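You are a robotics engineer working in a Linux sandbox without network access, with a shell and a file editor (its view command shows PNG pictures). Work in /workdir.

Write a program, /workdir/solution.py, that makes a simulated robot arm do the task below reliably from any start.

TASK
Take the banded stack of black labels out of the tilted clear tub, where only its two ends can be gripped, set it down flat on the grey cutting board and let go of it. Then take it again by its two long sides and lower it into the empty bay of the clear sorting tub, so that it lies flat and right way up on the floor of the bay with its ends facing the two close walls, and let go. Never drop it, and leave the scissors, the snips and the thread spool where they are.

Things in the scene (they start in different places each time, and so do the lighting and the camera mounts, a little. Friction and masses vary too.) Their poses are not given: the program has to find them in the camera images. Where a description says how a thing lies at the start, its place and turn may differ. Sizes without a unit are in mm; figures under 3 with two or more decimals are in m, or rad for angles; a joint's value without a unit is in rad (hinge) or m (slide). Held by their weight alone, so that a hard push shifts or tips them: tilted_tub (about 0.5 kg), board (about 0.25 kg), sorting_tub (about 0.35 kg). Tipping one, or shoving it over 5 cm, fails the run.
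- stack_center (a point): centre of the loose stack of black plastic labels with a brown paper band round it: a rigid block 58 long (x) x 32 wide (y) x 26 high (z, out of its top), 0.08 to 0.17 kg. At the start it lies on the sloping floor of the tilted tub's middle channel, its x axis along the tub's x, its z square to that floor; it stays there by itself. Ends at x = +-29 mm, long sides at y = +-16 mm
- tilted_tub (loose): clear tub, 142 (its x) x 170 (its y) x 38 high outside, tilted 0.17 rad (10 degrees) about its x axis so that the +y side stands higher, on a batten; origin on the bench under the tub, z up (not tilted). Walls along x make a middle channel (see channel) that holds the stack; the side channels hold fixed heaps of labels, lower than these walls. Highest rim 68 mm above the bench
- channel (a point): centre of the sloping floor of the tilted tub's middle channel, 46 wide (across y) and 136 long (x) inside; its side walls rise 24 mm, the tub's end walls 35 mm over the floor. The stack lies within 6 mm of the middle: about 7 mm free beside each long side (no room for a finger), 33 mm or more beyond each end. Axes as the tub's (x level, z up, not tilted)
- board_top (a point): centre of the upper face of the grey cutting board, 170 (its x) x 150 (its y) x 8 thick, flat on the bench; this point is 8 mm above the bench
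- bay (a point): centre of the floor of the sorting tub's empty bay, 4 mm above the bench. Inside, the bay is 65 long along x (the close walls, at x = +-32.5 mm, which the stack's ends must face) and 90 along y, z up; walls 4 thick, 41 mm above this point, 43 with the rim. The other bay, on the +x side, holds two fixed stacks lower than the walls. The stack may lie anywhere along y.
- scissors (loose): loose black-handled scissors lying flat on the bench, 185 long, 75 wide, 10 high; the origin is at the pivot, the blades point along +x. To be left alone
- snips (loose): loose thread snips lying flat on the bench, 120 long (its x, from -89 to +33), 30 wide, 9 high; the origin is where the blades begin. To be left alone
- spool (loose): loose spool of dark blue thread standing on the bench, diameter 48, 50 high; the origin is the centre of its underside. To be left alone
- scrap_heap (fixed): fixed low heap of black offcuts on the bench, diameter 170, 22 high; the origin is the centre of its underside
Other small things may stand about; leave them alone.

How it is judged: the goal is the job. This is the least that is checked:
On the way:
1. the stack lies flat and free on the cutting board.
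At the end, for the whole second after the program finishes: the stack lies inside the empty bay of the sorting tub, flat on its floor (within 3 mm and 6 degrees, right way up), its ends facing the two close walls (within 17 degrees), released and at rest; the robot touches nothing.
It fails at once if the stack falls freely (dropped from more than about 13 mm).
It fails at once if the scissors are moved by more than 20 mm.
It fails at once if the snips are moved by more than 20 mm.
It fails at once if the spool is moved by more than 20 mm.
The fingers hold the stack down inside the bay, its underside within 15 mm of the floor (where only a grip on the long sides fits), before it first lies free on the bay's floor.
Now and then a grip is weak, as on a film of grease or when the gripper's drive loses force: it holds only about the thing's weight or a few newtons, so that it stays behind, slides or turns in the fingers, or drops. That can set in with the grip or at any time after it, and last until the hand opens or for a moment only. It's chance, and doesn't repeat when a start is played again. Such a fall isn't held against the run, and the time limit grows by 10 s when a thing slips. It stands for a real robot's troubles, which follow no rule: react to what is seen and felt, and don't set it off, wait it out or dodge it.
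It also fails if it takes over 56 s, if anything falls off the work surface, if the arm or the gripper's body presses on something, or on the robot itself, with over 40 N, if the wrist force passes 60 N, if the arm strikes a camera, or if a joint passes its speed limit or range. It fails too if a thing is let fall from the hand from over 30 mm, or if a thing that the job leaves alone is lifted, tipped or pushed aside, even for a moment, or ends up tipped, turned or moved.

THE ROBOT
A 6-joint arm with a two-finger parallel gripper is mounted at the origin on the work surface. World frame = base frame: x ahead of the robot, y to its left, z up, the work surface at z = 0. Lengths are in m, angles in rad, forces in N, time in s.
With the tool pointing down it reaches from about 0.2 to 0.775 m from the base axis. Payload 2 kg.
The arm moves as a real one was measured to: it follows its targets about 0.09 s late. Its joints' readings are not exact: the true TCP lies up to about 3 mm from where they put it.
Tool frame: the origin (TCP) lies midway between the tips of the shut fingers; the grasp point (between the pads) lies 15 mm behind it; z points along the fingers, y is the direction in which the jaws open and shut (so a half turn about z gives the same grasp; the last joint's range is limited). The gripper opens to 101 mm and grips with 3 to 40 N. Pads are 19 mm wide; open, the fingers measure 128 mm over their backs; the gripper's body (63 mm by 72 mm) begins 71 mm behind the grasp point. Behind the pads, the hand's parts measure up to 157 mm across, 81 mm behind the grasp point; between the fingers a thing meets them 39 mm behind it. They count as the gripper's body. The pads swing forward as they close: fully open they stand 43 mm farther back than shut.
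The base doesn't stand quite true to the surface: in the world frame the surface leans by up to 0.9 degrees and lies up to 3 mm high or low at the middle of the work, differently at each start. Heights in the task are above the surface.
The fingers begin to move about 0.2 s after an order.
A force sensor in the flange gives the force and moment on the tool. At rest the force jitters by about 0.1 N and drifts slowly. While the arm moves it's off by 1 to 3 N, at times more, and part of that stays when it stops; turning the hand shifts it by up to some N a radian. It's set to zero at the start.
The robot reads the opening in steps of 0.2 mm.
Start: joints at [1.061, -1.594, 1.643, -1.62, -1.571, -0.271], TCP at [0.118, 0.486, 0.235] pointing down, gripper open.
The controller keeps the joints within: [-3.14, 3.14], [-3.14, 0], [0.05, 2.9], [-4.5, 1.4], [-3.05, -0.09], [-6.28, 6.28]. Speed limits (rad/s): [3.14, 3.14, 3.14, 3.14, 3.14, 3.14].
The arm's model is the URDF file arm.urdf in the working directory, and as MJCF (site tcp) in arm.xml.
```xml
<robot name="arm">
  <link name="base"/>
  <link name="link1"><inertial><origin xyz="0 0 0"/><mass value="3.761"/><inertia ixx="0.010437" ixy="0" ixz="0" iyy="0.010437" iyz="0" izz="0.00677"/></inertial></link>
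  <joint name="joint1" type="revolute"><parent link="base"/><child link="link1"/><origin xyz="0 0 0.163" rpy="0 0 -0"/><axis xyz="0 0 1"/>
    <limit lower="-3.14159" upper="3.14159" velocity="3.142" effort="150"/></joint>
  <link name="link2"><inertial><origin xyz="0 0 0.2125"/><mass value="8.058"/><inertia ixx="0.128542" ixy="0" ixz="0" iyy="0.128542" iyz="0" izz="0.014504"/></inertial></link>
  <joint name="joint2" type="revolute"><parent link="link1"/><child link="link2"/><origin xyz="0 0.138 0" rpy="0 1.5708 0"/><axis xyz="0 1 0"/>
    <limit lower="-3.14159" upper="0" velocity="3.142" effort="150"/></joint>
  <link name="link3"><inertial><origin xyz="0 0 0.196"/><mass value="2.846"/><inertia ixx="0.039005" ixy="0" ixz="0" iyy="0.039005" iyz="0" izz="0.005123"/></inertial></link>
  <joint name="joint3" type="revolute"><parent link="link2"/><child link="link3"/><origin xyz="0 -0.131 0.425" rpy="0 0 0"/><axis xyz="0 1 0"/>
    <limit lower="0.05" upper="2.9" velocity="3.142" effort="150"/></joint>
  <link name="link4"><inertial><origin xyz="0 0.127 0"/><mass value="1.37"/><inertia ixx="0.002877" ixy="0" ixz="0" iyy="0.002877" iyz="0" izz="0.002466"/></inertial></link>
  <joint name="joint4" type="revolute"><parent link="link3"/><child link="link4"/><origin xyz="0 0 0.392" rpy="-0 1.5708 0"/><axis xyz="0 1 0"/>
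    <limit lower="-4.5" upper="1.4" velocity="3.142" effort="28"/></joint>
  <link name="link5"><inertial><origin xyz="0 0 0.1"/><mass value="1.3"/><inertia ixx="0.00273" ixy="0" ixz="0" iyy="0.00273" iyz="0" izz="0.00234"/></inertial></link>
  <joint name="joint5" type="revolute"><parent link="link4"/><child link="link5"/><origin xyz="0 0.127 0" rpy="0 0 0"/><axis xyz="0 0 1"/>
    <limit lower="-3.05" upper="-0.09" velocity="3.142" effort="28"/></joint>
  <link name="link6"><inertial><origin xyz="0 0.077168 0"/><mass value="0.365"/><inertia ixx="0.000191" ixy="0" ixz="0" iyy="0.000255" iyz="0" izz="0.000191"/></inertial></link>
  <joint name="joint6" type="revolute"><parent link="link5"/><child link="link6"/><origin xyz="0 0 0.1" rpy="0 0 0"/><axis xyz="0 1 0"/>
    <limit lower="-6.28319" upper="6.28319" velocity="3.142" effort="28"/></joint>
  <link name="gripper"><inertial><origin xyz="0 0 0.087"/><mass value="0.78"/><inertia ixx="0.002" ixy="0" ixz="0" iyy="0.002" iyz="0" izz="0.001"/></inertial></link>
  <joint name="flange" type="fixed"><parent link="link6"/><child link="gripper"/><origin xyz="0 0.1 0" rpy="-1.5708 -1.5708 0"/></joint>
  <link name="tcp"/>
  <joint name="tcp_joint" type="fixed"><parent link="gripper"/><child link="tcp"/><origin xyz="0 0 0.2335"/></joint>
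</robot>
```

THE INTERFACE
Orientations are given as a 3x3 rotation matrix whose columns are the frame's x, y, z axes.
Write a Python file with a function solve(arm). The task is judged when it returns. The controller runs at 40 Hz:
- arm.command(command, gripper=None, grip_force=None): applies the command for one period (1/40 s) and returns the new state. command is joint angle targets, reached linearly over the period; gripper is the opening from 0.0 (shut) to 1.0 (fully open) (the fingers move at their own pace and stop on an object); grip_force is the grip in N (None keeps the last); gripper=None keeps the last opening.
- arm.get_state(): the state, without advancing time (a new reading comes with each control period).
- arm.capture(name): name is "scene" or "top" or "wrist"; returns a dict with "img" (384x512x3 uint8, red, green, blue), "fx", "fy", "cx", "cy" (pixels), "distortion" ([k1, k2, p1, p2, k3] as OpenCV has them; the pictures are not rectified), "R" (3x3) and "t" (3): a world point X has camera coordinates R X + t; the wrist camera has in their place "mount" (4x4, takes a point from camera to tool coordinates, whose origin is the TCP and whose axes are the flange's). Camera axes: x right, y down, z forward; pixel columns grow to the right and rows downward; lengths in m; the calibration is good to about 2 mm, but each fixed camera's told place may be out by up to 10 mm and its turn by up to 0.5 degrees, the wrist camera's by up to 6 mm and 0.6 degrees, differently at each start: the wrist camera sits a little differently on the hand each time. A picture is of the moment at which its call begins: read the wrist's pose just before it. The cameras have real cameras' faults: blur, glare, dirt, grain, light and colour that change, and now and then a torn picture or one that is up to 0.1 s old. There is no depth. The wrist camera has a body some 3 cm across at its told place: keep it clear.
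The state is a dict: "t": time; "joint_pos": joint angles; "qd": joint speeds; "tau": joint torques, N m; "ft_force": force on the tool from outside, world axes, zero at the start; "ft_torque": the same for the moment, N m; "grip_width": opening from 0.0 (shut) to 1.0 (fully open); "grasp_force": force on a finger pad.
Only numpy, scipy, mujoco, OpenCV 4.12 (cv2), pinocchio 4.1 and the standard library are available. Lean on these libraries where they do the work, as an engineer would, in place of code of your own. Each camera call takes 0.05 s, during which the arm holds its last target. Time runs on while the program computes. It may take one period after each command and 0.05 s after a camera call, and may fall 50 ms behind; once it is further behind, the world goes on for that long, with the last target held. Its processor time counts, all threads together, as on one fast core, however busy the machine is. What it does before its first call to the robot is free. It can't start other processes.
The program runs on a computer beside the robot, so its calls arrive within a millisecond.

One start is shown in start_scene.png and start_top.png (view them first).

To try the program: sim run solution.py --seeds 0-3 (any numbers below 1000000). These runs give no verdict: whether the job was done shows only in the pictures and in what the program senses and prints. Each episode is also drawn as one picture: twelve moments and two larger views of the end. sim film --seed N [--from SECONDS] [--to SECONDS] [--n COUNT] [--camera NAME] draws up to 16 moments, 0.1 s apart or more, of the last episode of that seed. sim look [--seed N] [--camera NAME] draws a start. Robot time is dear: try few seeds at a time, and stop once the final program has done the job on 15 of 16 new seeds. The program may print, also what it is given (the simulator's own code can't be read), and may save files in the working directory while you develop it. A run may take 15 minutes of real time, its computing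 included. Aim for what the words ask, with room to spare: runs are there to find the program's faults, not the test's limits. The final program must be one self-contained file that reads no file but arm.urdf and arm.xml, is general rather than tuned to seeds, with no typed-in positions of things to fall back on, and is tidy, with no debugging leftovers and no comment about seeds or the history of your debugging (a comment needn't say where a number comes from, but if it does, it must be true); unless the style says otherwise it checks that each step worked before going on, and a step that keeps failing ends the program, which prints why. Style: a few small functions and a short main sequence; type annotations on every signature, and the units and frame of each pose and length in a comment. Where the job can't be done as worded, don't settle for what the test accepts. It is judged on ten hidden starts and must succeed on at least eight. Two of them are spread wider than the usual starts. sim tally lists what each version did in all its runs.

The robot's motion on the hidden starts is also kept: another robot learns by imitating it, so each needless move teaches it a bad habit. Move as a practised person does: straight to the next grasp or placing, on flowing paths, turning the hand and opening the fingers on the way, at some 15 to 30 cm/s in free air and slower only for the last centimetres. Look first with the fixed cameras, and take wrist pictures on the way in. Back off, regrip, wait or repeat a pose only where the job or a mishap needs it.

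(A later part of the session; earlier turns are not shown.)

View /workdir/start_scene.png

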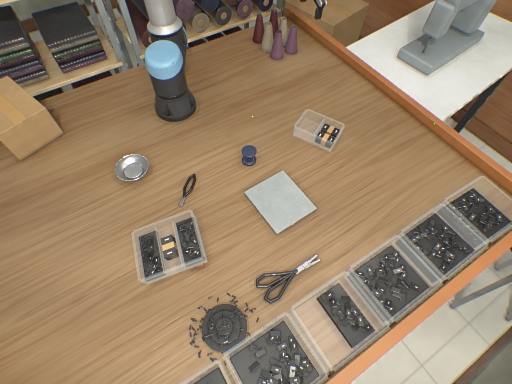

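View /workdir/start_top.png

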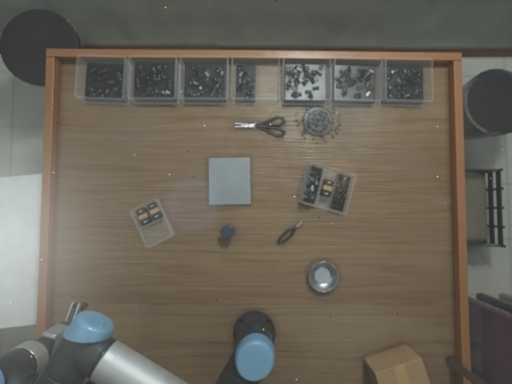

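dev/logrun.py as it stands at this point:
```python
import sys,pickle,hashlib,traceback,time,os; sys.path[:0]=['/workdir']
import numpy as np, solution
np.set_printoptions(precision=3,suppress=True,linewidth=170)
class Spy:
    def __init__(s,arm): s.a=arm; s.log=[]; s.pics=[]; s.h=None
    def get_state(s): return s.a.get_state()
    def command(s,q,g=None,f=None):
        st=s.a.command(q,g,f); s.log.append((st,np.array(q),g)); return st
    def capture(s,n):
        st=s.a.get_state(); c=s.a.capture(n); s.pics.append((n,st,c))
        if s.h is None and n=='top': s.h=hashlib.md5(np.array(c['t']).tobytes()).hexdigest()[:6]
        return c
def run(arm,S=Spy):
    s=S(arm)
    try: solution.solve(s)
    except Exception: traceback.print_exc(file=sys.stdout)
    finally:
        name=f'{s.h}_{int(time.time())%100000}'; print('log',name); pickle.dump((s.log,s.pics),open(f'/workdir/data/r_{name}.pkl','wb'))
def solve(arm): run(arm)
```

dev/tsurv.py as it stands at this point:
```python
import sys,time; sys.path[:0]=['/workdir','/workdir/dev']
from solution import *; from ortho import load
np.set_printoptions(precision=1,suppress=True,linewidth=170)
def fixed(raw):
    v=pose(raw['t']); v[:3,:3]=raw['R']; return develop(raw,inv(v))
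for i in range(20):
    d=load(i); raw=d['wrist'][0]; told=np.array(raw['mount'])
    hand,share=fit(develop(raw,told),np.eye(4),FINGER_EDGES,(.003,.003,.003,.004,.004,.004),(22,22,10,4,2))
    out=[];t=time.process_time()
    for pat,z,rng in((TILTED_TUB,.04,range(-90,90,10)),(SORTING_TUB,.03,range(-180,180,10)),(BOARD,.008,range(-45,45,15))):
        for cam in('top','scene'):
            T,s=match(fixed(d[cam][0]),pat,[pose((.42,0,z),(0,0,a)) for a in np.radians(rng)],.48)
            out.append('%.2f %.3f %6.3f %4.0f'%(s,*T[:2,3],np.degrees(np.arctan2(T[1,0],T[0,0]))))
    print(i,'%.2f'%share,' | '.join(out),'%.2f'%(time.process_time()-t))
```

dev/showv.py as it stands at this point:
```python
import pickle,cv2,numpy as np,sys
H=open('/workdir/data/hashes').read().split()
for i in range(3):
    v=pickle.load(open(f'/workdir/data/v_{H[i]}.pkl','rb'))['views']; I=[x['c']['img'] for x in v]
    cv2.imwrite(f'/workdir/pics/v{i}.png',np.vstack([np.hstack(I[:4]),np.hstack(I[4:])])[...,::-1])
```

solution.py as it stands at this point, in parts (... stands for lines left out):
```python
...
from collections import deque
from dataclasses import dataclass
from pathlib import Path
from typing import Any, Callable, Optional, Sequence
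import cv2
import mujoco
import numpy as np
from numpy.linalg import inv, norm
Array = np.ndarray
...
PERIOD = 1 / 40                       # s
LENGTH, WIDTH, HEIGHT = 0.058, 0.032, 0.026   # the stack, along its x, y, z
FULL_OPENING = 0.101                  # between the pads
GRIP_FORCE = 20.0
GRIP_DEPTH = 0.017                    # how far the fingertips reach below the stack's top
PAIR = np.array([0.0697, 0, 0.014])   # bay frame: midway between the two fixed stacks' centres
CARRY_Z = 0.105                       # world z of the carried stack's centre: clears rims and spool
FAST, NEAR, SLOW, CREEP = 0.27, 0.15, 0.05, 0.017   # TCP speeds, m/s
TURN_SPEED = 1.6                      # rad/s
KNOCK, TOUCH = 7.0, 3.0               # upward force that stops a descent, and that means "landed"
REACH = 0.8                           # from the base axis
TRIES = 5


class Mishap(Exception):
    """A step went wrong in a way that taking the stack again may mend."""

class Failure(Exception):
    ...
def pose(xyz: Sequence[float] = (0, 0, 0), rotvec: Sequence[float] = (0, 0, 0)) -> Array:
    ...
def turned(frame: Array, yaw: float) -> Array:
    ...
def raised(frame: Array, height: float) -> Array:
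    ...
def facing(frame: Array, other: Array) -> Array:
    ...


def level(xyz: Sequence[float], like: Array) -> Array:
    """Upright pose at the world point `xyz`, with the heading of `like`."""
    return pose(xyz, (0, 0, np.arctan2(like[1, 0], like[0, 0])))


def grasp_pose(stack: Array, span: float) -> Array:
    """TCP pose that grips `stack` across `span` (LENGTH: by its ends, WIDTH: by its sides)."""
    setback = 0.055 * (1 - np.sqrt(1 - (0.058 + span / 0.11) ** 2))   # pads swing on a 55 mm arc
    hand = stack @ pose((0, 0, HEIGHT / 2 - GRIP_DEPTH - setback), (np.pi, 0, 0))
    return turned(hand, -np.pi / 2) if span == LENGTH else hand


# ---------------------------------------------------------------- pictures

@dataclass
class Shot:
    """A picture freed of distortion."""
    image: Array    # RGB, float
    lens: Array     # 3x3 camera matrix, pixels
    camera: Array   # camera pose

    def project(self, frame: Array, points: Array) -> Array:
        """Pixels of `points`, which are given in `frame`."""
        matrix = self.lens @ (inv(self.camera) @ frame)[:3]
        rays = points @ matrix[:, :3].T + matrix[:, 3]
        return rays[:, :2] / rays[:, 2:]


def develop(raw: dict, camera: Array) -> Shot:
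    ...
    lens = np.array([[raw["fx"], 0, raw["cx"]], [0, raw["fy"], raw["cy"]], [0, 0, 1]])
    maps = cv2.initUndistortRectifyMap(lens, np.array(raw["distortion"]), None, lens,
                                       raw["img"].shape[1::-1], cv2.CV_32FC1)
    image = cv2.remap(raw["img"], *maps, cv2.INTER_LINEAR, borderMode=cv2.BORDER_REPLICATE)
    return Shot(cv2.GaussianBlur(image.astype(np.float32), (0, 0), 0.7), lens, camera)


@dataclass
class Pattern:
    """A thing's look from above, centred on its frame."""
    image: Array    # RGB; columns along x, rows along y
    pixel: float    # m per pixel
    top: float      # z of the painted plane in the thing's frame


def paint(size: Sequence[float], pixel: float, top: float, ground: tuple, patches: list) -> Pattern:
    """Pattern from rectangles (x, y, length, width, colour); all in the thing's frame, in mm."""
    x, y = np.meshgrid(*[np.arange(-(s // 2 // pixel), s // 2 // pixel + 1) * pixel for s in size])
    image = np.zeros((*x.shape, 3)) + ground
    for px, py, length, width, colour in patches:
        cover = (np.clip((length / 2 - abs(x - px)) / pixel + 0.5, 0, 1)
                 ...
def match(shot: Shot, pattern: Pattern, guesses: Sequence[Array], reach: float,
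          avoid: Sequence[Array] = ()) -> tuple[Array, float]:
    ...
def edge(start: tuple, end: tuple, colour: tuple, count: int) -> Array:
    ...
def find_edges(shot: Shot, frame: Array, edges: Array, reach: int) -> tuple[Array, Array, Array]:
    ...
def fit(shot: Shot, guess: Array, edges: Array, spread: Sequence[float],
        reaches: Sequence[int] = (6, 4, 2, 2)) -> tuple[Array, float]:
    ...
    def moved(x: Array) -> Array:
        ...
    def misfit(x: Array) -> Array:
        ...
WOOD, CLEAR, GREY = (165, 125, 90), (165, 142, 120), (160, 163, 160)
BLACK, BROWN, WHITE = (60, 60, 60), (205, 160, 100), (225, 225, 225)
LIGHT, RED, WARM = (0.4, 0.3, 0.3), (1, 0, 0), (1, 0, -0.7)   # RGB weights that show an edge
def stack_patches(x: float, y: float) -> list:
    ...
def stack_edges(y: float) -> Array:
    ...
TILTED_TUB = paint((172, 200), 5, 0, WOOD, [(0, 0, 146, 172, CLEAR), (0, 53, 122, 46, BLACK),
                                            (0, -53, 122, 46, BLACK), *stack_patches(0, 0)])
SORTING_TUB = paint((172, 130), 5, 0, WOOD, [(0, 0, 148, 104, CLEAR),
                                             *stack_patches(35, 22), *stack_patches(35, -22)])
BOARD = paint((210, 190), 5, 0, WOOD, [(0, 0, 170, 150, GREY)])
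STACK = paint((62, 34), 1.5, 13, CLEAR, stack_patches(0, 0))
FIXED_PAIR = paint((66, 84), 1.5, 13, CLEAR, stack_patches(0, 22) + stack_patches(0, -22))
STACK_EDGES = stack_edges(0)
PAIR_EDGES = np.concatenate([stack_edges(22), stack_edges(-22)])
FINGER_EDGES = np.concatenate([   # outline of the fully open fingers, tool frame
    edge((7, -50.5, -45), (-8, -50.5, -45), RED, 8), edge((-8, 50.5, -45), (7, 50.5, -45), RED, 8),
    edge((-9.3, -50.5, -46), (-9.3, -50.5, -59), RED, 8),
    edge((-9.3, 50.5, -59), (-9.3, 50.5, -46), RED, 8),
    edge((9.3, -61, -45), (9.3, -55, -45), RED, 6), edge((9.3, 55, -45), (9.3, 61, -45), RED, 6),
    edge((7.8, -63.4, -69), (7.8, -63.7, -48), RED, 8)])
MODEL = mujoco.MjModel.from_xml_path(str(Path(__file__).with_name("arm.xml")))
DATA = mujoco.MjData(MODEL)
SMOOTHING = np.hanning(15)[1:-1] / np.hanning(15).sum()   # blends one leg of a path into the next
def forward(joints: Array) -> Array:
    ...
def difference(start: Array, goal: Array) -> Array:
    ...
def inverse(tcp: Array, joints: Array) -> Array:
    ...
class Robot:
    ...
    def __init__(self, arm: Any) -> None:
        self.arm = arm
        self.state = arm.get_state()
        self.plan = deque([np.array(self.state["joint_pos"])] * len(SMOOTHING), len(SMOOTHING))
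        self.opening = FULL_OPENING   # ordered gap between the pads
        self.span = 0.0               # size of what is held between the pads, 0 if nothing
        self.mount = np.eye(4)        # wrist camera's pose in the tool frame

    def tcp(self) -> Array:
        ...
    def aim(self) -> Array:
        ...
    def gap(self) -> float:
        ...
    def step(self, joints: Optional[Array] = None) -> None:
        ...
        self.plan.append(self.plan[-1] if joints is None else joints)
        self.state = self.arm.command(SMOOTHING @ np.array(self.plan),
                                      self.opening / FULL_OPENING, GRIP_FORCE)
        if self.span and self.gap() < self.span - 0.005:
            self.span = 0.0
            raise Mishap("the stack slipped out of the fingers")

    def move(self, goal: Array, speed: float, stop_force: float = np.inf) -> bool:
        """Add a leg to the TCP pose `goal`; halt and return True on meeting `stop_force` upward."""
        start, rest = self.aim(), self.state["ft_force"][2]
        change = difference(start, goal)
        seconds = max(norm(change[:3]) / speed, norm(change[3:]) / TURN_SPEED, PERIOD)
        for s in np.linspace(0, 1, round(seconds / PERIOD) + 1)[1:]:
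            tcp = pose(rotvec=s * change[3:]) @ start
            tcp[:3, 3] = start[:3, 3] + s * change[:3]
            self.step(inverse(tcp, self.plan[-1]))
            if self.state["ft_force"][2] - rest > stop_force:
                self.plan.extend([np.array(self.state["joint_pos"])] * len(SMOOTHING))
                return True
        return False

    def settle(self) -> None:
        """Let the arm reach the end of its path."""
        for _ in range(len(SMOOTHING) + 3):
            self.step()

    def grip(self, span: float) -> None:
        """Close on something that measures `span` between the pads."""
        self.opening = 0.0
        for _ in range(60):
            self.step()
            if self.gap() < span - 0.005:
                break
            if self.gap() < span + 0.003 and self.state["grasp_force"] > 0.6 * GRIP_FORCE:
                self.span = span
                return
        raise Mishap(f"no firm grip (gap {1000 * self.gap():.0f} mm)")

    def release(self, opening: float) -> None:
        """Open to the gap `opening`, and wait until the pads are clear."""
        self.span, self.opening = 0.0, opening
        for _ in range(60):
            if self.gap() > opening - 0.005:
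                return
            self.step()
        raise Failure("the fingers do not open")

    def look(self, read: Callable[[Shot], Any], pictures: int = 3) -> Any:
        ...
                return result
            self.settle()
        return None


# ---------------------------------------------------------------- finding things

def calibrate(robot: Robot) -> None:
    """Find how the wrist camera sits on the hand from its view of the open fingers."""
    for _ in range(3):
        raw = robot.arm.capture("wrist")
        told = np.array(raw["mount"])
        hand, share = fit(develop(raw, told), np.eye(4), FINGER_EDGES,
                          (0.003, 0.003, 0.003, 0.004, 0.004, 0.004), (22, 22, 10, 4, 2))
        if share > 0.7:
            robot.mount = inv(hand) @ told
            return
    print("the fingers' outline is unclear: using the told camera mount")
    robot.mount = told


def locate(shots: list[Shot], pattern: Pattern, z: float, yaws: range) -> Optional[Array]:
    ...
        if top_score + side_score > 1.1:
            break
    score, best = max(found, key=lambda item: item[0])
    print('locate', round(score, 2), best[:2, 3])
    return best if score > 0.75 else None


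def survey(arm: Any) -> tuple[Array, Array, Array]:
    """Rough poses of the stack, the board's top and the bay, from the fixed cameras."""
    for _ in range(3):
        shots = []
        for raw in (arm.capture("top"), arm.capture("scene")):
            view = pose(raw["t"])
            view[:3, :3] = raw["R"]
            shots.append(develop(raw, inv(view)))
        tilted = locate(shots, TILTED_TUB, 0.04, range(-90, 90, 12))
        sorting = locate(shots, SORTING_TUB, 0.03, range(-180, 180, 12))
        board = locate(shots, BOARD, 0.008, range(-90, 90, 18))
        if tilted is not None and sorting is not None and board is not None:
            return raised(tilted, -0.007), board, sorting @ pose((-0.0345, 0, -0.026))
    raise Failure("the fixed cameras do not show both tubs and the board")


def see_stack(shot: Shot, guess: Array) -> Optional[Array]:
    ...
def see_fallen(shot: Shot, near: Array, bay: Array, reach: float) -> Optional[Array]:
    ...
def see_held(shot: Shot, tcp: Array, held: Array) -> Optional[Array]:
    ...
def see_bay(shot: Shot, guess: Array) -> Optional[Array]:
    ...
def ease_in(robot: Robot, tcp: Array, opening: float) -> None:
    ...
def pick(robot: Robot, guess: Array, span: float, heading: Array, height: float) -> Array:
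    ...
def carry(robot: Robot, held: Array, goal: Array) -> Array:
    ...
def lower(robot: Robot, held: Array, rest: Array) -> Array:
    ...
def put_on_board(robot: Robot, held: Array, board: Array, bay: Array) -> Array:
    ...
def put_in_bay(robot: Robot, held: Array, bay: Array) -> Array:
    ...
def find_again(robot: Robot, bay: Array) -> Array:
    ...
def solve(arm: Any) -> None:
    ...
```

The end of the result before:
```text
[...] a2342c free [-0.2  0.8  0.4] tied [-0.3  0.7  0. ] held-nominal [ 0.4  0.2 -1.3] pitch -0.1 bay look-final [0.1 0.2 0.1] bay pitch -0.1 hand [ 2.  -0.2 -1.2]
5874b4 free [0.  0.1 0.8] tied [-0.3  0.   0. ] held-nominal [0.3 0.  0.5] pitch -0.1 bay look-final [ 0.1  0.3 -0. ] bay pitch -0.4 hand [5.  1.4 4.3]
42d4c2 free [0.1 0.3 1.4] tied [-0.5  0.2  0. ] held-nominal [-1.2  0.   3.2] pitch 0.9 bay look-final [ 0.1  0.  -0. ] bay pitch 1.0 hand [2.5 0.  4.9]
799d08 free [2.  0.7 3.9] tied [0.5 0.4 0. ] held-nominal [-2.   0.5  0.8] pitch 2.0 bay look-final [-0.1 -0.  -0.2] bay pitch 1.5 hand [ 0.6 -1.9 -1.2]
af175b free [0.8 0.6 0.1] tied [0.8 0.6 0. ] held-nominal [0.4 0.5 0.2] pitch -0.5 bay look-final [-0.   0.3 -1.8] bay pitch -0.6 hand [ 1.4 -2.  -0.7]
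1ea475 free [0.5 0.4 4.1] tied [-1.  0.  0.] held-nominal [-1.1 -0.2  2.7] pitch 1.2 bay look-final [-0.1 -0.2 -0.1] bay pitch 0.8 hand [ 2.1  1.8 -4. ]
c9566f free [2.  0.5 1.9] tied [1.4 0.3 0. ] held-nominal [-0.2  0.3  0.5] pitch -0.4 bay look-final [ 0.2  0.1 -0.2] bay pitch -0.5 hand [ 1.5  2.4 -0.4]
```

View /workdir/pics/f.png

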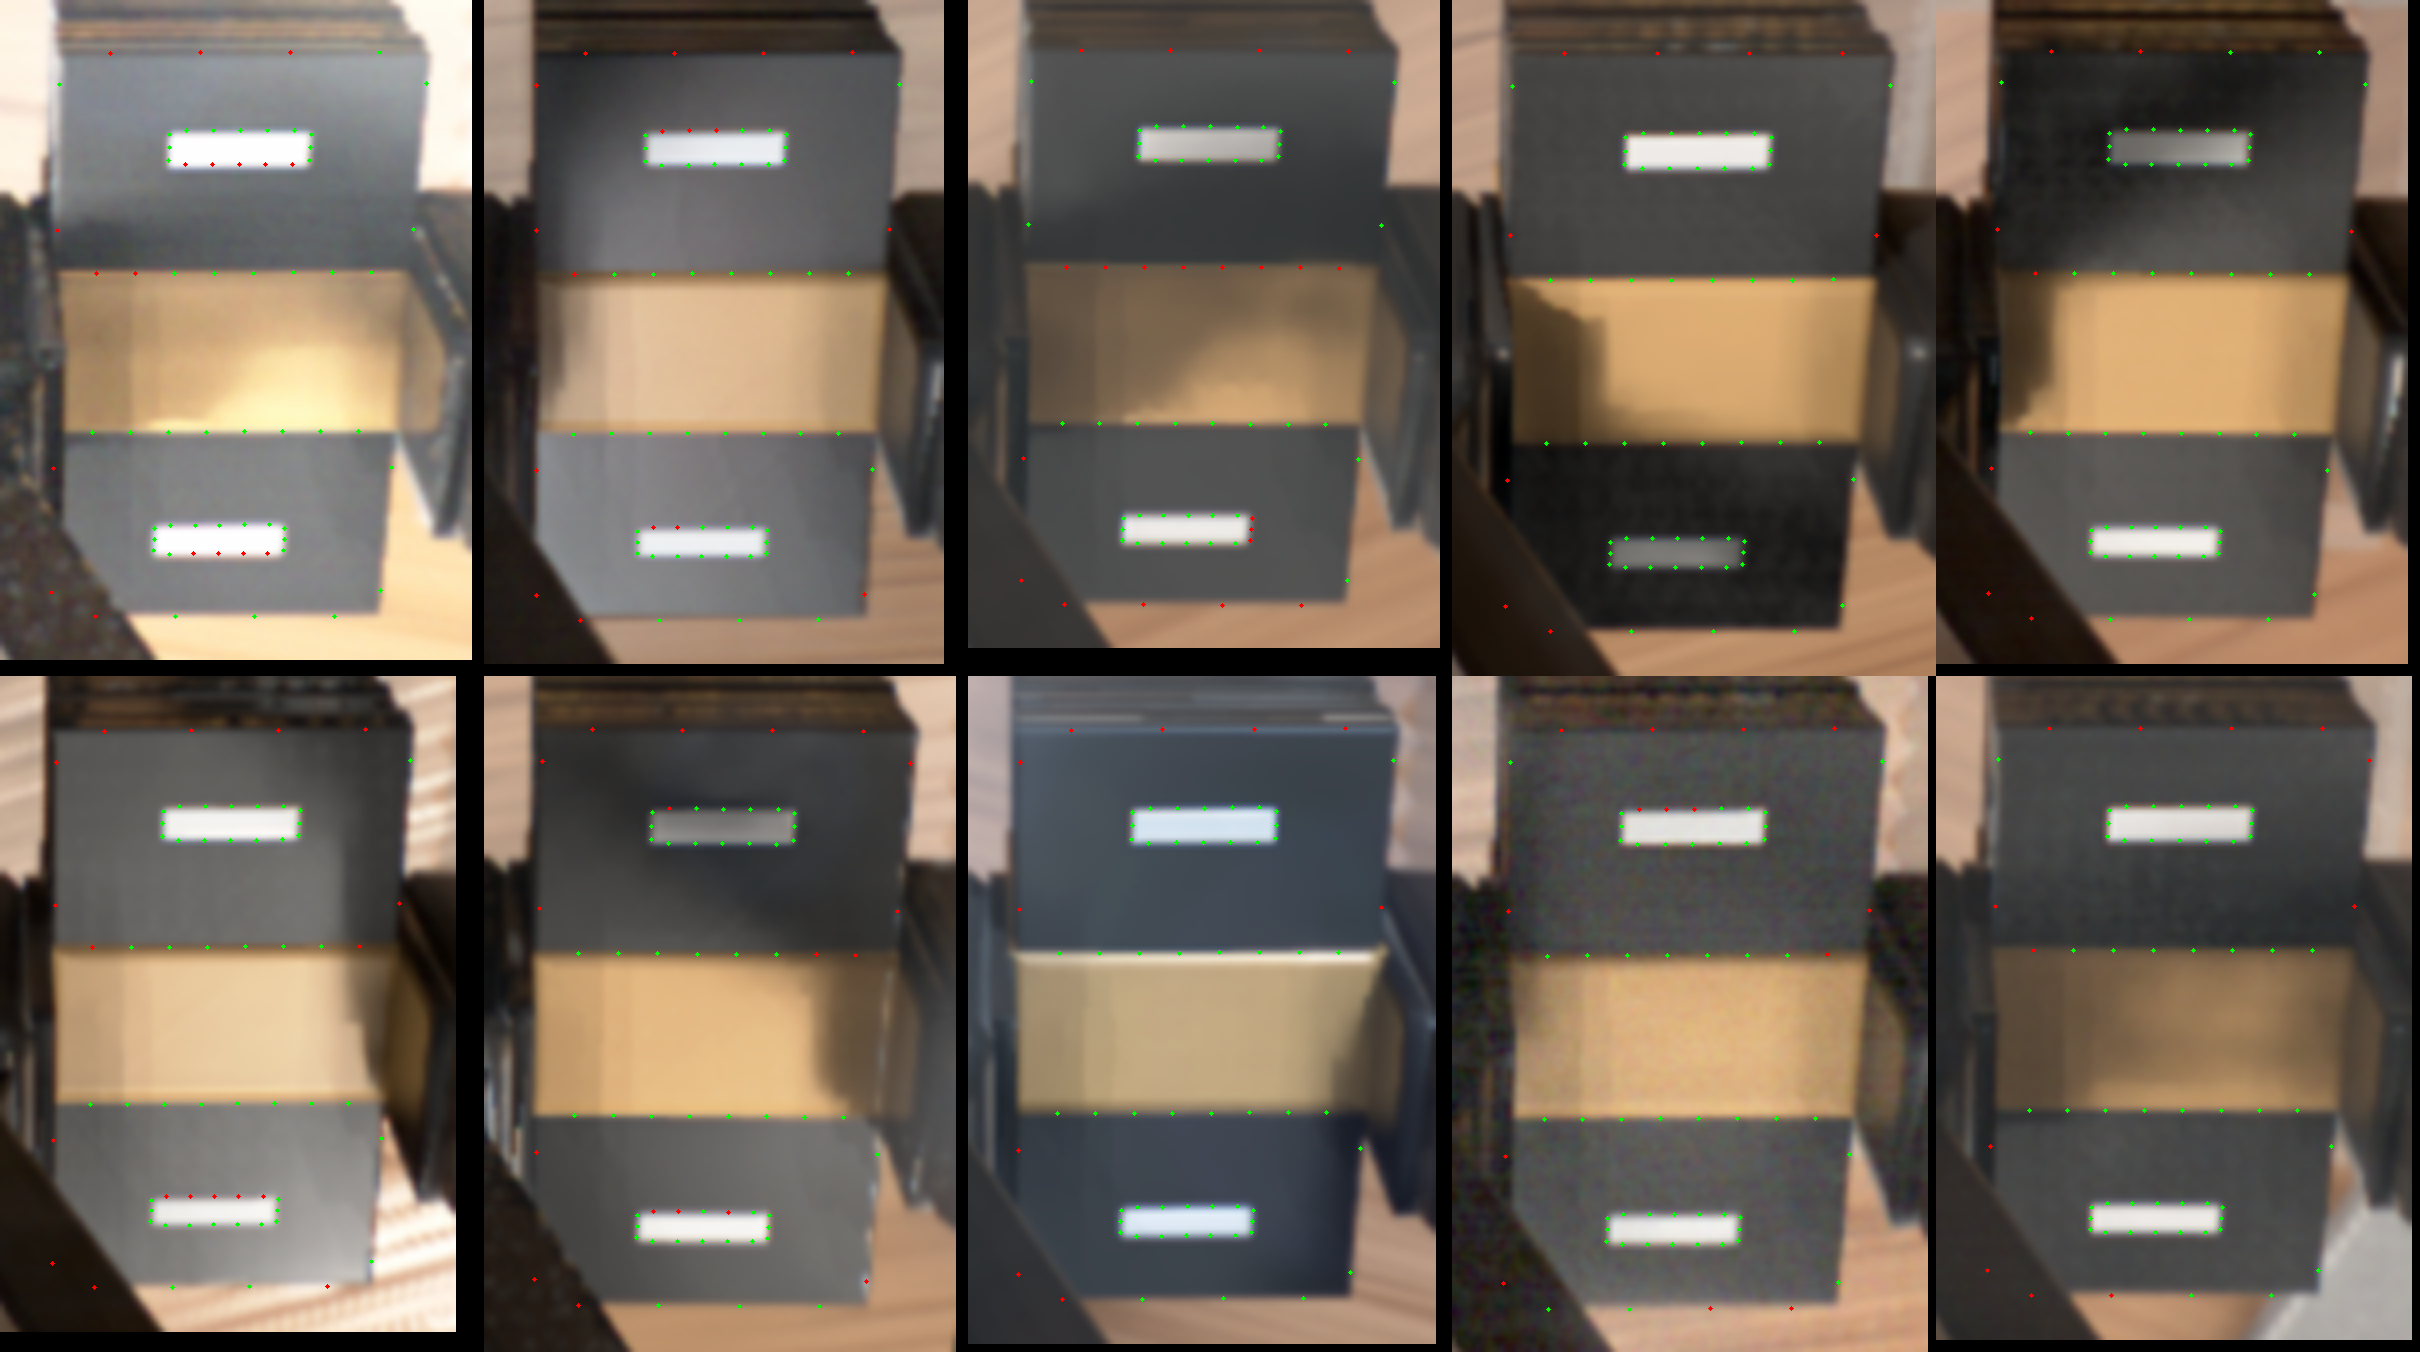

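```bash
cd /workdir; python - <<'E'
s=open('solution.py').read()
s=s[:s.index("def survey(")]
s=s.replace('''KNOCK, TOUCH = 7.0, 3.0               # upward force that stops a descent, and that means "landed"
''','''TOUCH = 4.5                           # rise in upward force that ends a descent
SLOPE = 0.17                          # of the tilted tub's floor
''')
s=s.replace('''        self.mount = np.eye(4) ''','''        self.held = np.eye(4)         # held stack's pose in the tool frame
        self.mount = np.eye(4) ''')
a=s.index("    def move(self"); b=s.index("    def settle(")
s=s[:a]+'''    def move(self, goal: Array, speed: float, guarded: bool = False) -> bool:
        """Add a leg to the TCP pose `goal`; if `guarded`, halt and return True on contact."""
        start, free_force = self.aim(), self.state["ft_force"][2]
        change = difference(start, goal)
        seconds = max(norm(change[:3]) / speed, norm(change[3:]) / TURN_SPEED, PERIOD)
        for s in np.linspace(0, 1, round(seconds / PERIOD) + 1)[1:]:
            tcp = pose(rotvec=s * change[3:]) @ start
            tcp[:3, 3] = start[:3, 3] + s * change[:3]
            self.step(inverse(tcp, self.plan[-1]))
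            if guarded and self.state["ft_force"][2] - free_force > TOUCH:
                self.halt()
                return True
        return False

    def halt(self) -> None:
        """Give up the rest of the path and stay where the arm is."""
        self.plan.extend([np.array(self.state["joint_pos"])] * len(SMOOTHING))

'''+s[b:]
a=s.index("    def grip(self"); b=s.index("    def release(")
s=s[:a]+'''    def grip(self, span: float) -> None:
        """Close on something that measures `span` between the pads."""
        opening, self.opening = self.opening, 0.0
        for _ in range(round(0.8 / PERIOD)):
            self.step()
            if abs(self.gap() - span) < 0.003 and self.state["grasp_force"] > 0.5 * GRIP_FORCE:
                self.span = span
                return
        gap = self.gap()
        self.release(opening)
        raise Mishap(f"no firm grip (the fingers stopped at {1000 * gap:.0f} mm)")

'''+s[b:]
s=s.replace("for _ in range(60):","for _ in range(round(1.5 / PERIOD)):")
s=s.replace('''def grasp_pose(''','''def tilt(frame: Array, other: Array) -> float:
    """Angle between the z axes of two poses."""
    return float(np.arccos(np.clip(frame[:3, 2] @ other[:3, 2], -1, 1)))


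def grasp_pose(''')
s=s.replace('''def calibrate(''','''@dataclass
class Scene:
    """Poses of the things that stay put."""
    tub: Array     # tilted tub: upright, at the height of the stack in its channel
    board: Array   # centre of the board's top
    bay: Array     # centre of the empty bay's floor


def calibrate(''')
s+='''def survey(arm: Any) -> Scene:
    """Rough poses of the tubs and the board, from the fixed cameras."""
    for _ in range(3):
        shots = []
        for raw in (arm.capture("top"), arm.capture("scene")):
            view = pose(raw["t"])
            view[:3, :3] = raw["R"]
            shots.append(develop(raw, inv(view)))
        tilted = locate(shots, TILTED_TUB, 0.04, range(-90, 90, 12))
        sorting = locate(shots, SORTING_TUB, 0.03, range(-180, 180, 12))
        board = locate(shots, BOARD, 0.008, range(-90, 90, 18))
        if tilted is not None and sorting is not None and board is not None:
            return Scene(raised(tilted, -0.008), board, sorting @ pose((-0.0345, 0, -0.026)))
    raise Failure("the fixed cameras do not show both tubs and the board")


def fit_stack(shot: Shot, rough: Array, slopes: Sequence[float]) -> Optional[Array]:
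    """Pose of the stack near the pose `rough`, or None.

    One picture tells its tilt only roughly, so a tilt close to that of `rough` rolled by one of
    `slopes` is taken to be just that.
    """
    stack, share = fit(shot, rough, STACK_EDGES, (0.005, 0.005, 0.01, 0.15, 0.1, 0.05))
    for slope in slopes:
        likely = rough @ pose(rotvec=(slope, 0, 0))
        likely[:3, 3] = stack[:3, 3]
        if tilt(likely, stack) < 0.08:
            stack, share = fit(shot, likely, STACK_EDGES, (0.003, 0.003, 0.005, 0.005, 0.005, 0.05))
            break
    print('fit', round(share, 2), round(np.degrees(tilt(rough, stack)), 1))
    return stack if share > 0.6 else None


def see_stack(shot: Shot, guess: Array) -> Optional[Array]:
    """Pose of the stack lying near the pose `guess`, or None."""
    rough, _ = match(shot, STACK, [turned(guess, a) for a in np.radians(range(-15, 16, 5))], 0.035)
    return fit_stack(shot, rough, (0, SLOPE, -SLOPE))


def see_fallen(shot: Shot, near: Array, reach: float, bay: Array) -> Optional[Array]:
    """Pose of the stack within `reach` of the world point `near`, at any heading, or None."""
    fixed = [bay @ pose(PAIR + (0, y, 0)) for y in (-0.022, 0.022)]
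    guesses = [pose((*near[:2], z), (0, 0, yaw))
               for z in (0.017, 0.05) for yaw in np.radians(range(0, 180, 10))]
    rough, _ = match(shot, STACK, guesses, reach, fixed)
    print('fallen', round(_, 2))
    return fit_stack(shot, rough, (0, SLOPE, -SLOPE))


def see_held(shot: Shot, tcp: Array, held: Array) -> Optional[Array]:
    """Pose in the tool frame of the stack, last known at `held` in that frame, or None."""
    for swings in ((0,), (-0.6, -0.4, -0.2, 0.2, 0.4, 0.6)):   # about the axis through the pads
        guesses = [tcp @ pose(held[:3, 3], (0, a, 0)) @ pose(-held[:3, 3]) @ held for a in swings]
        stack = fit_stack(shot, match(shot, STACK, guesses, 0.015)[0], (0,))
        if stack is not None:
            return inv(tcp) @ stack
    return None


def see_bay(shot: Shot, guess: Array) -> Optional[Array]:
    """Pose of the bay near the pose `guess`, told by the two fixed stacks beside it, or None."""
    guesses = [turned(guess @ pose(PAIR), a) for a in np.radians(range(-12, 13, 4))]
    rough, _ = match(shot, FIXED_PAIR, guesses, 0.03)
    pair, share = fit(shot, rough, PAIR_EDGES, (0.005, 0.005, 0.01, 0.007, 0.007, 0.05))
    print('bay', round(_, 2), round(share, 2))
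    return pair @ pose(-PAIR) if share > 0.6 else None


def see_both(shot: Shot, tcp: Array, held: Array, guess: Array) -> Optional[tuple[Array, Array]]:
    """What `see_held` and `see_bay` make of one picture, so that the camera's errors cancel."""
    stack, bay = see_held(shot, tcp, held), see_bay(shot, guess)
    return None if stack is None or bay is None else (stack, bay)


def lies_on(stack: Array, surface: Array, half_x: float, half_y: float) -> bool:
    """Whether the stack lies flat on the pose `surface`, its centre within the given bounds."""
    offset = (inv(surface) @ stack)[:3, 3] - (0, 0, HEIGHT / 2)
    return bool(np.all(abs(offset) < (half_x, half_y, 0.01))) and tilt(stack, surface) < 0.1


def finger_room(stack: Array, span: float, scene: Scene) -> float:
    """How far outside both tubs the fingers would stand to grip across `span`, from 0 to 25 mm."""
    fingers = [grasp_pose(stack, span) @ (0, side * (span / 2 + 0.014), 0, 1) for side in (-1, 1)]
    tubs = ((scene.tub, (0.075, 0.089)), (scene.bay @ pose((0.0345, 0, 0)), (0.075, 0.053)))
    room = min(max(abs(inv(tub) @ finger)[:2] - half) for tub, half in tubs for finger in fingers)
    return float(np.clip(room, 0, 0.025))


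# ---------------------------------------------------------------- the steps

def ease_in(robot: Robot, tcp: Array, opening: float) -> None:
    """Go to the TCP pose `tcp`, sinking straight through the last 2 cm for a sharp picture."""
    robot.move(raised(tcp, 0.02), FAST)
    robot.opening = opening
    robot.move(tcp, SLOW)


def pick(robot: Robot, guess: Array, span: float, heading: Array, height: float,
         speed: float = 2 * SLOW) -> None:
    """Grip the stack near the pose `guess` across `span`, looking from `height` above the grip.

    The hand's x axis points like that of the pose `heading`; `speed` is for the last centimetres.
    """
    ease_in(robot, raised(facing(grasp_pose(guess, span), heading), height), span + 0.014)
    stack = robot.look(lambda shot: see_stack(shot, guess))
    if stack is None:
        raise Mishap("the stack is not where it was expected")
    print('pick', stack[:3, 3], np.degrees(np.arcsin(stack[2, :2])))
    tcp = facing(grasp_pose(stack, span), robot.aim())
    robot.move(tcp @ pose((0, 0, -0.6 * height)), NEAR)
    if (robot.move(tcp @ pose((0, 0, -0.006)), speed, guarded=True)
            or robot.move(tcp, min(speed, SLOW), guarded=True)):
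        raise Mishap("the fingers met something on the way down")
    robot.grip(span)
    robot.held = inv(tcp) @ stack


def carry(robot: Robot, goal: Array) -> None:
    """Lift the held stack and take it in an arc to the pose `goal`."""
    robot.move(robot.aim() @ pose((0, 0, -0.035)), NEAR)
    start = robot.aim() @ robot.held
    way = (goal - start)[:3, 3] * (1, 1, 0)
    corner = way * 0.03 / max(norm(way), 0.1)
    for frame, shift in ((start, corner), (goal, -corner)):
        via = pose(shift + (0, 0, CARRY_Z - frame[2, 3])) @ frame
        robot.move(via @ inv(robot.held), FAST)
    ease_in(robot, goal @ inv(robot.held), 0.0)


def set_down(robot: Robot, rest: Array, opening: float) -> Array:
    """Lower the held stack to the pose `rest` by feel and open to `opening`; returns its pose."""
    tcp = rest @ inv(robot.held)
    landed = (robot.move(raised(tcp, 0.008), 2 * SLOW, guarded=True)
              or robot.move(raised(tcp, -0.013), CREEP, guarded=True))
    if not landed:   # in a weak grip the stack slides up the pads instead of pushing back
        robot.halt()
    stack = robot.tcp() @ robot.held
    print('landed', landed, 1000 * (inv(rest) @ stack)[:3, 3])
    if stack[2, 3] > rest[2, 3] + 0.012:
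        raise Mishap("the stack met something on the way down")
    robot.release(opening)
    return stack


def put_on_board(robot: Robot, scene: Scene) -> Array:
    """Set the stack down on the board, in line with the bay, and let go; returns its pose."""
    rest = level(scene.board[:3, 3] + (0, 0, HEIGHT / 2), scene.bay)
    rest = facing(rest, robot.aim() @ robot.held)
    carry(robot, raised(rest, 0.022))
    held = robot.look(lambda shot: see_held(shot, robot.tcp(), robot.held))
    if held is not None:
        print('held change', difference(robot.held, held) * ([1000] * 3 + [57.3] * 3))
        robot.held = held
    stack = set_down(robot, rest, LENGTH + 0.02)
    robot.move(raised(robot.aim(), 0.015), NEAR)
    return stack


def put_in_bay(robot: Robot, scene: Scene) -> None:
    """Lower the stack onto the bay's floor, let go, and check from above how it lies."""
    carry(robot, facing(scene.bay @ pose((0.012, 0, 0.083)), robot.aim() @ robot.held))
    seen = robot.look(lambda shot: see_both(shot, robot.tcp(), robot.held, scene.bay))
    if seen is None:
        raise Mishap("the wrist camera does not show both the stack and the bay")
    print('held change', difference(robot.held, seen[0]) * ([1000] * 3 + [57.3] * 3))
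    robot.held, scene.bay = seen
    if tilt(robot.aim() @ robot.held, scene.bay) > 0.35:
        raise Mishap("the stack has turned too far in the fingers to fit the bay")
    rest = facing(scene.bay @ pose((0, 0, HEIGHT / 2)), robot.aim() @ robot.held)
    robot.move(raised(rest, 0.054) @ inv(robot.held), NEAR)
    set_down(robot, rest, WIDTH + 0.012)
    robot.move(raised(robot.aim(), 0.07), NEAR)
    robot.settle()
    stack = robot.look(lambda shot: see_stack(shot, rest))
    if stack is None or not lies_on(stack, scene.bay, 0.007, 0.03):
        raise Mishap("the stack does not lie flat in the bay")
    print('final', 1000 * (inv(rest) @ stack)[:3, 3])


def find_again(robot: Robot, scene: Scene) -> Array:
    """Rise clear and look for the stack where it was lost; returns its pose."""
    near, tcp = robot.tcp()[:3, 3], robot.aim()
    robot.move(raised(tcp, max(0, 0.09 - tcp[2, 3])), NEAR)
    robot.opening = LENGTH + 0.014
    for z, reach in ((0.14, 0.07), (0.25, 0.14)):
        robot.move(level((*near[:2], z), tcp) @ pose(rotvec=(np.pi, 0, 0)), FAST)
        robot.settle()
        stack = robot.look(lambda shot: see_fallen(shot, near, reach, scene.bay), 2)
        if stack is not None:
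            return stack
    raise Failure("the stack is nowhere to be seen right way up")


def do_job(robot: Robot, scene: Scene) -> None:
    """Tub to board by the ends, board to bay by the sides; after a mishap, take the stack again."""
    stack, span, speed = scene.tub, LENGTH, 2 * SLOW
    rested = False   # whether the stack has lain on the board
    for _ in range(TRIES):
        try:
            straight_to_bay = rested and span == WIDTH and not robot.span
            if not robot.span:
                pick(robot, stack, span, scene.bay if span == WIDTH else robot.aim(), 0.07, speed)
            if not straight_to_bay:
                stack, rested = put_on_board(robot, scene), True
                pick(robot, stack, WIDTH, scene.bay, 0.022)
            put_in_bay(robot, scene)
            return
        except Mishap as mishap:
            print(f"{robot.state['t']:.1f} s: {mishap}")
        if not robot.span:
            stack, speed = find_again(robot, scene), 2 * CREEP
            rested = rested or lies_on(stack, scene.board, 0.05, 0.05)
            spans = (WIDTH, LENGTH) if rested else (LENGTH, WIDTH)
            span = max(spans, key=lambda s: finger_room(stack, s, scene))
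    raise Failure(f"still not done after {TRIES} tries")


def solve(arm: Any) -> None:
    """Look, do the job, and say how it ended."""
    robot = Robot(arm)
    try:
        scene = survey(arm)
        calibrate(robot)
        do_job(robot, scene)
        print("done: the stack lies flat in the bay")
    except Failure as failure:
        print(f"stopped: {failure}")
'''
open('solution.py','w').write(s)
E
cat > dev/inject.py <<'E'
import sys,os,json; sys.path[:0]=['/workdir/dev']
from logrun import *
class Drop(Spy):
    """Opens the fingers 5 mm for a moment, `delay` s after grip number `n`; hides that from the program."""
    def __init__(s,arm):
        super().__init__(arm); s.grips=0; s.t0=None; s.was=False; s.done=False; s.plan=None
    def command(s,q,g=None,f=None):
        if s.plan is None: s.plan=json.load(open('/workdir/dev/plan.json'))[s.h]; print('inject',s.plan)
        st=s.a.get_state(); hold=st['grasp_force']>8
        if hold and not s.was:
            s.grips+=1
            if s.grips==s.plan[0]: s.t0=st['t']+s.plan[1]-.2; s.w=st['grip_width']
        s.was=hold
        if s.t0 is not None and s.t0<=st['t']<s.t0+.11: g=s.w+.02
        return super().command(q,g,f)
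def solve(arm): run(arm,Drop)
E
python - <<'E'
import json
H=open('/workdir/data/hashes').read().split()
json.dump({H[10]:[1,.15],H[11]:[1,.75],H[12]:[1,1.2],H[13]:[2,.9]},open('/workdir/dev/plan.json','w'))
E
sim run dev/inject.py --seeds 10-13 | grep -v -e locate
```

```text
seed 10: ran (13.78 s, 0.33 s of it while the program computed)
  peaks (forces smoothed over 0.04 s; joint_speed as a share of its limit): {'wrist_N': 17.13, 'joint_speed': 0.55}
  printed:
    inject [1, 0.15]
    fit 0.89 0.0
    pick [0.535 0.326 0.032] [-0.022  0.006]
    fit 0.9 8.8
    held change [ 2.263 -0.434 12.627  0.355  8.758  0.297]
    landed True [-0.046  0.179  4.183]
    fit 0.95 0.1
    pick [0.441 0.079 0.027] [0.027 0.061]
    fit 0.75 0.1
    bay 0.74 0.97
    held change [-0.385 -0.266  1.64   0.056 -0.072  0.   ]
    landed True [-0.021  0.033  2.082]
    fit 0.95 0.0
    final [-0.111  0.371  2.329]
    done: the stack lies flat in the bay
    log 4b99c8_21825
seed 11: ran (9.05 s, 0.65 s of it while the program computed)
  peaks (forces smoothed over 0.04 s; joint_speed as a share of its limit): {'wrist_N': 7.09, 'joint_speed': 0.31}
  printed:
    inject [1, 0.75]
    fit 0.92 9.8
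    pick [0.382 0.343 0.026] [0.756 9.741]
    4.1 s: the stack slipped out of the fingers
    fallen 0.61
    fit 0.48 9.7
    fallen 0.62
    fit 0.48 9.7
    fallen 0.66
    fit 0.47 11.1
    fallen 0.65
    fit 0.48 11.3
    stopped: the stack is nowhere to be seen right way up
    log c71a45_21816
seed 12: ran (11.57 s, 0.67 s of it while the program computed)
  peaks (forces smoothed over 0.04 s; joint_speed as a share of its limit): {'wrist_N': 5.66, 'joint_speed': 0.32}
  printed:
    inject [1, 1.2]
    fit 0.86 0.1
    pick [ 0.434 -0.355  0.036] [-0.045  0.081]
    6.6 s: the stack slipped out of the fingers
    fallen 0.47
    fit 0.07 9.8
    fallen 0.47
    fit 0.23 0.0
    fallen 0.46
    fit 0.16 9.6
    fallen 0.47
    fit 0.11 9.7
    stopped: the stack is nowhere to be seen right way up
    log adb1a8_21817
seed 13: ran (24.87 s, 0.57 s of it while the program computed)
  peaks (forces smoothed over 0.04 s; joint_speed as a share of its limit): {'wrist_N': 12.64, 'joint_speed': 0.51}
  printed:
    inject [2, 0.9]
    fit 0.95 9.7
    pick [ 0.497 -0.227  0.032] [-0.     9.679]
    fit 0.88 0.1
    held change [-1.174  0.178  0.679  0.043  0.112  0.008]
    landed True [-0.043 -0.015  1.213]
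    fit 0.98 0.1
    pick [0.577 0.013 0.023] [-0.072  0.036]
    11.2 s: the stack slipped out of the fingers
    fallen 0.85
    fit 0.92 0.0
    fit 0.83 0.0
    pick [0.591 0.142 0.016] [ 0.052 -0.027]
    fit 0.7 0.2
    held change [-1.389  0.314  2.491 -0.247 -0.023  0.433]
    landed True [0.121 0.035 0.664]
    fit 0.98 0.0
    pick [0.577 0.012 0.024] [0.052 0.044]
    fit 0.94 0.1
    bay 0.74 0.97
    held change [-0.523  0.36   5.595 -0.034 -0.041 -0.051]
    landed True [0.034 0.063 1.552]
    fit 0.89 0.0
    final [-0.642  0.01   2.318]
    done: the stack lies flat in the bay
    log f2a4fc_21833
seed 10 drawn, picture: /workdir/pics/film_37_10.png
seed 11 drawn, picture: /workdir/pics/film_37_11.png
seed 12 drawn, picture: /workdir/pics/film_37_12.png
seed 13 drawn, picture: /workdir/pics/film_37_13.png
4 run
```

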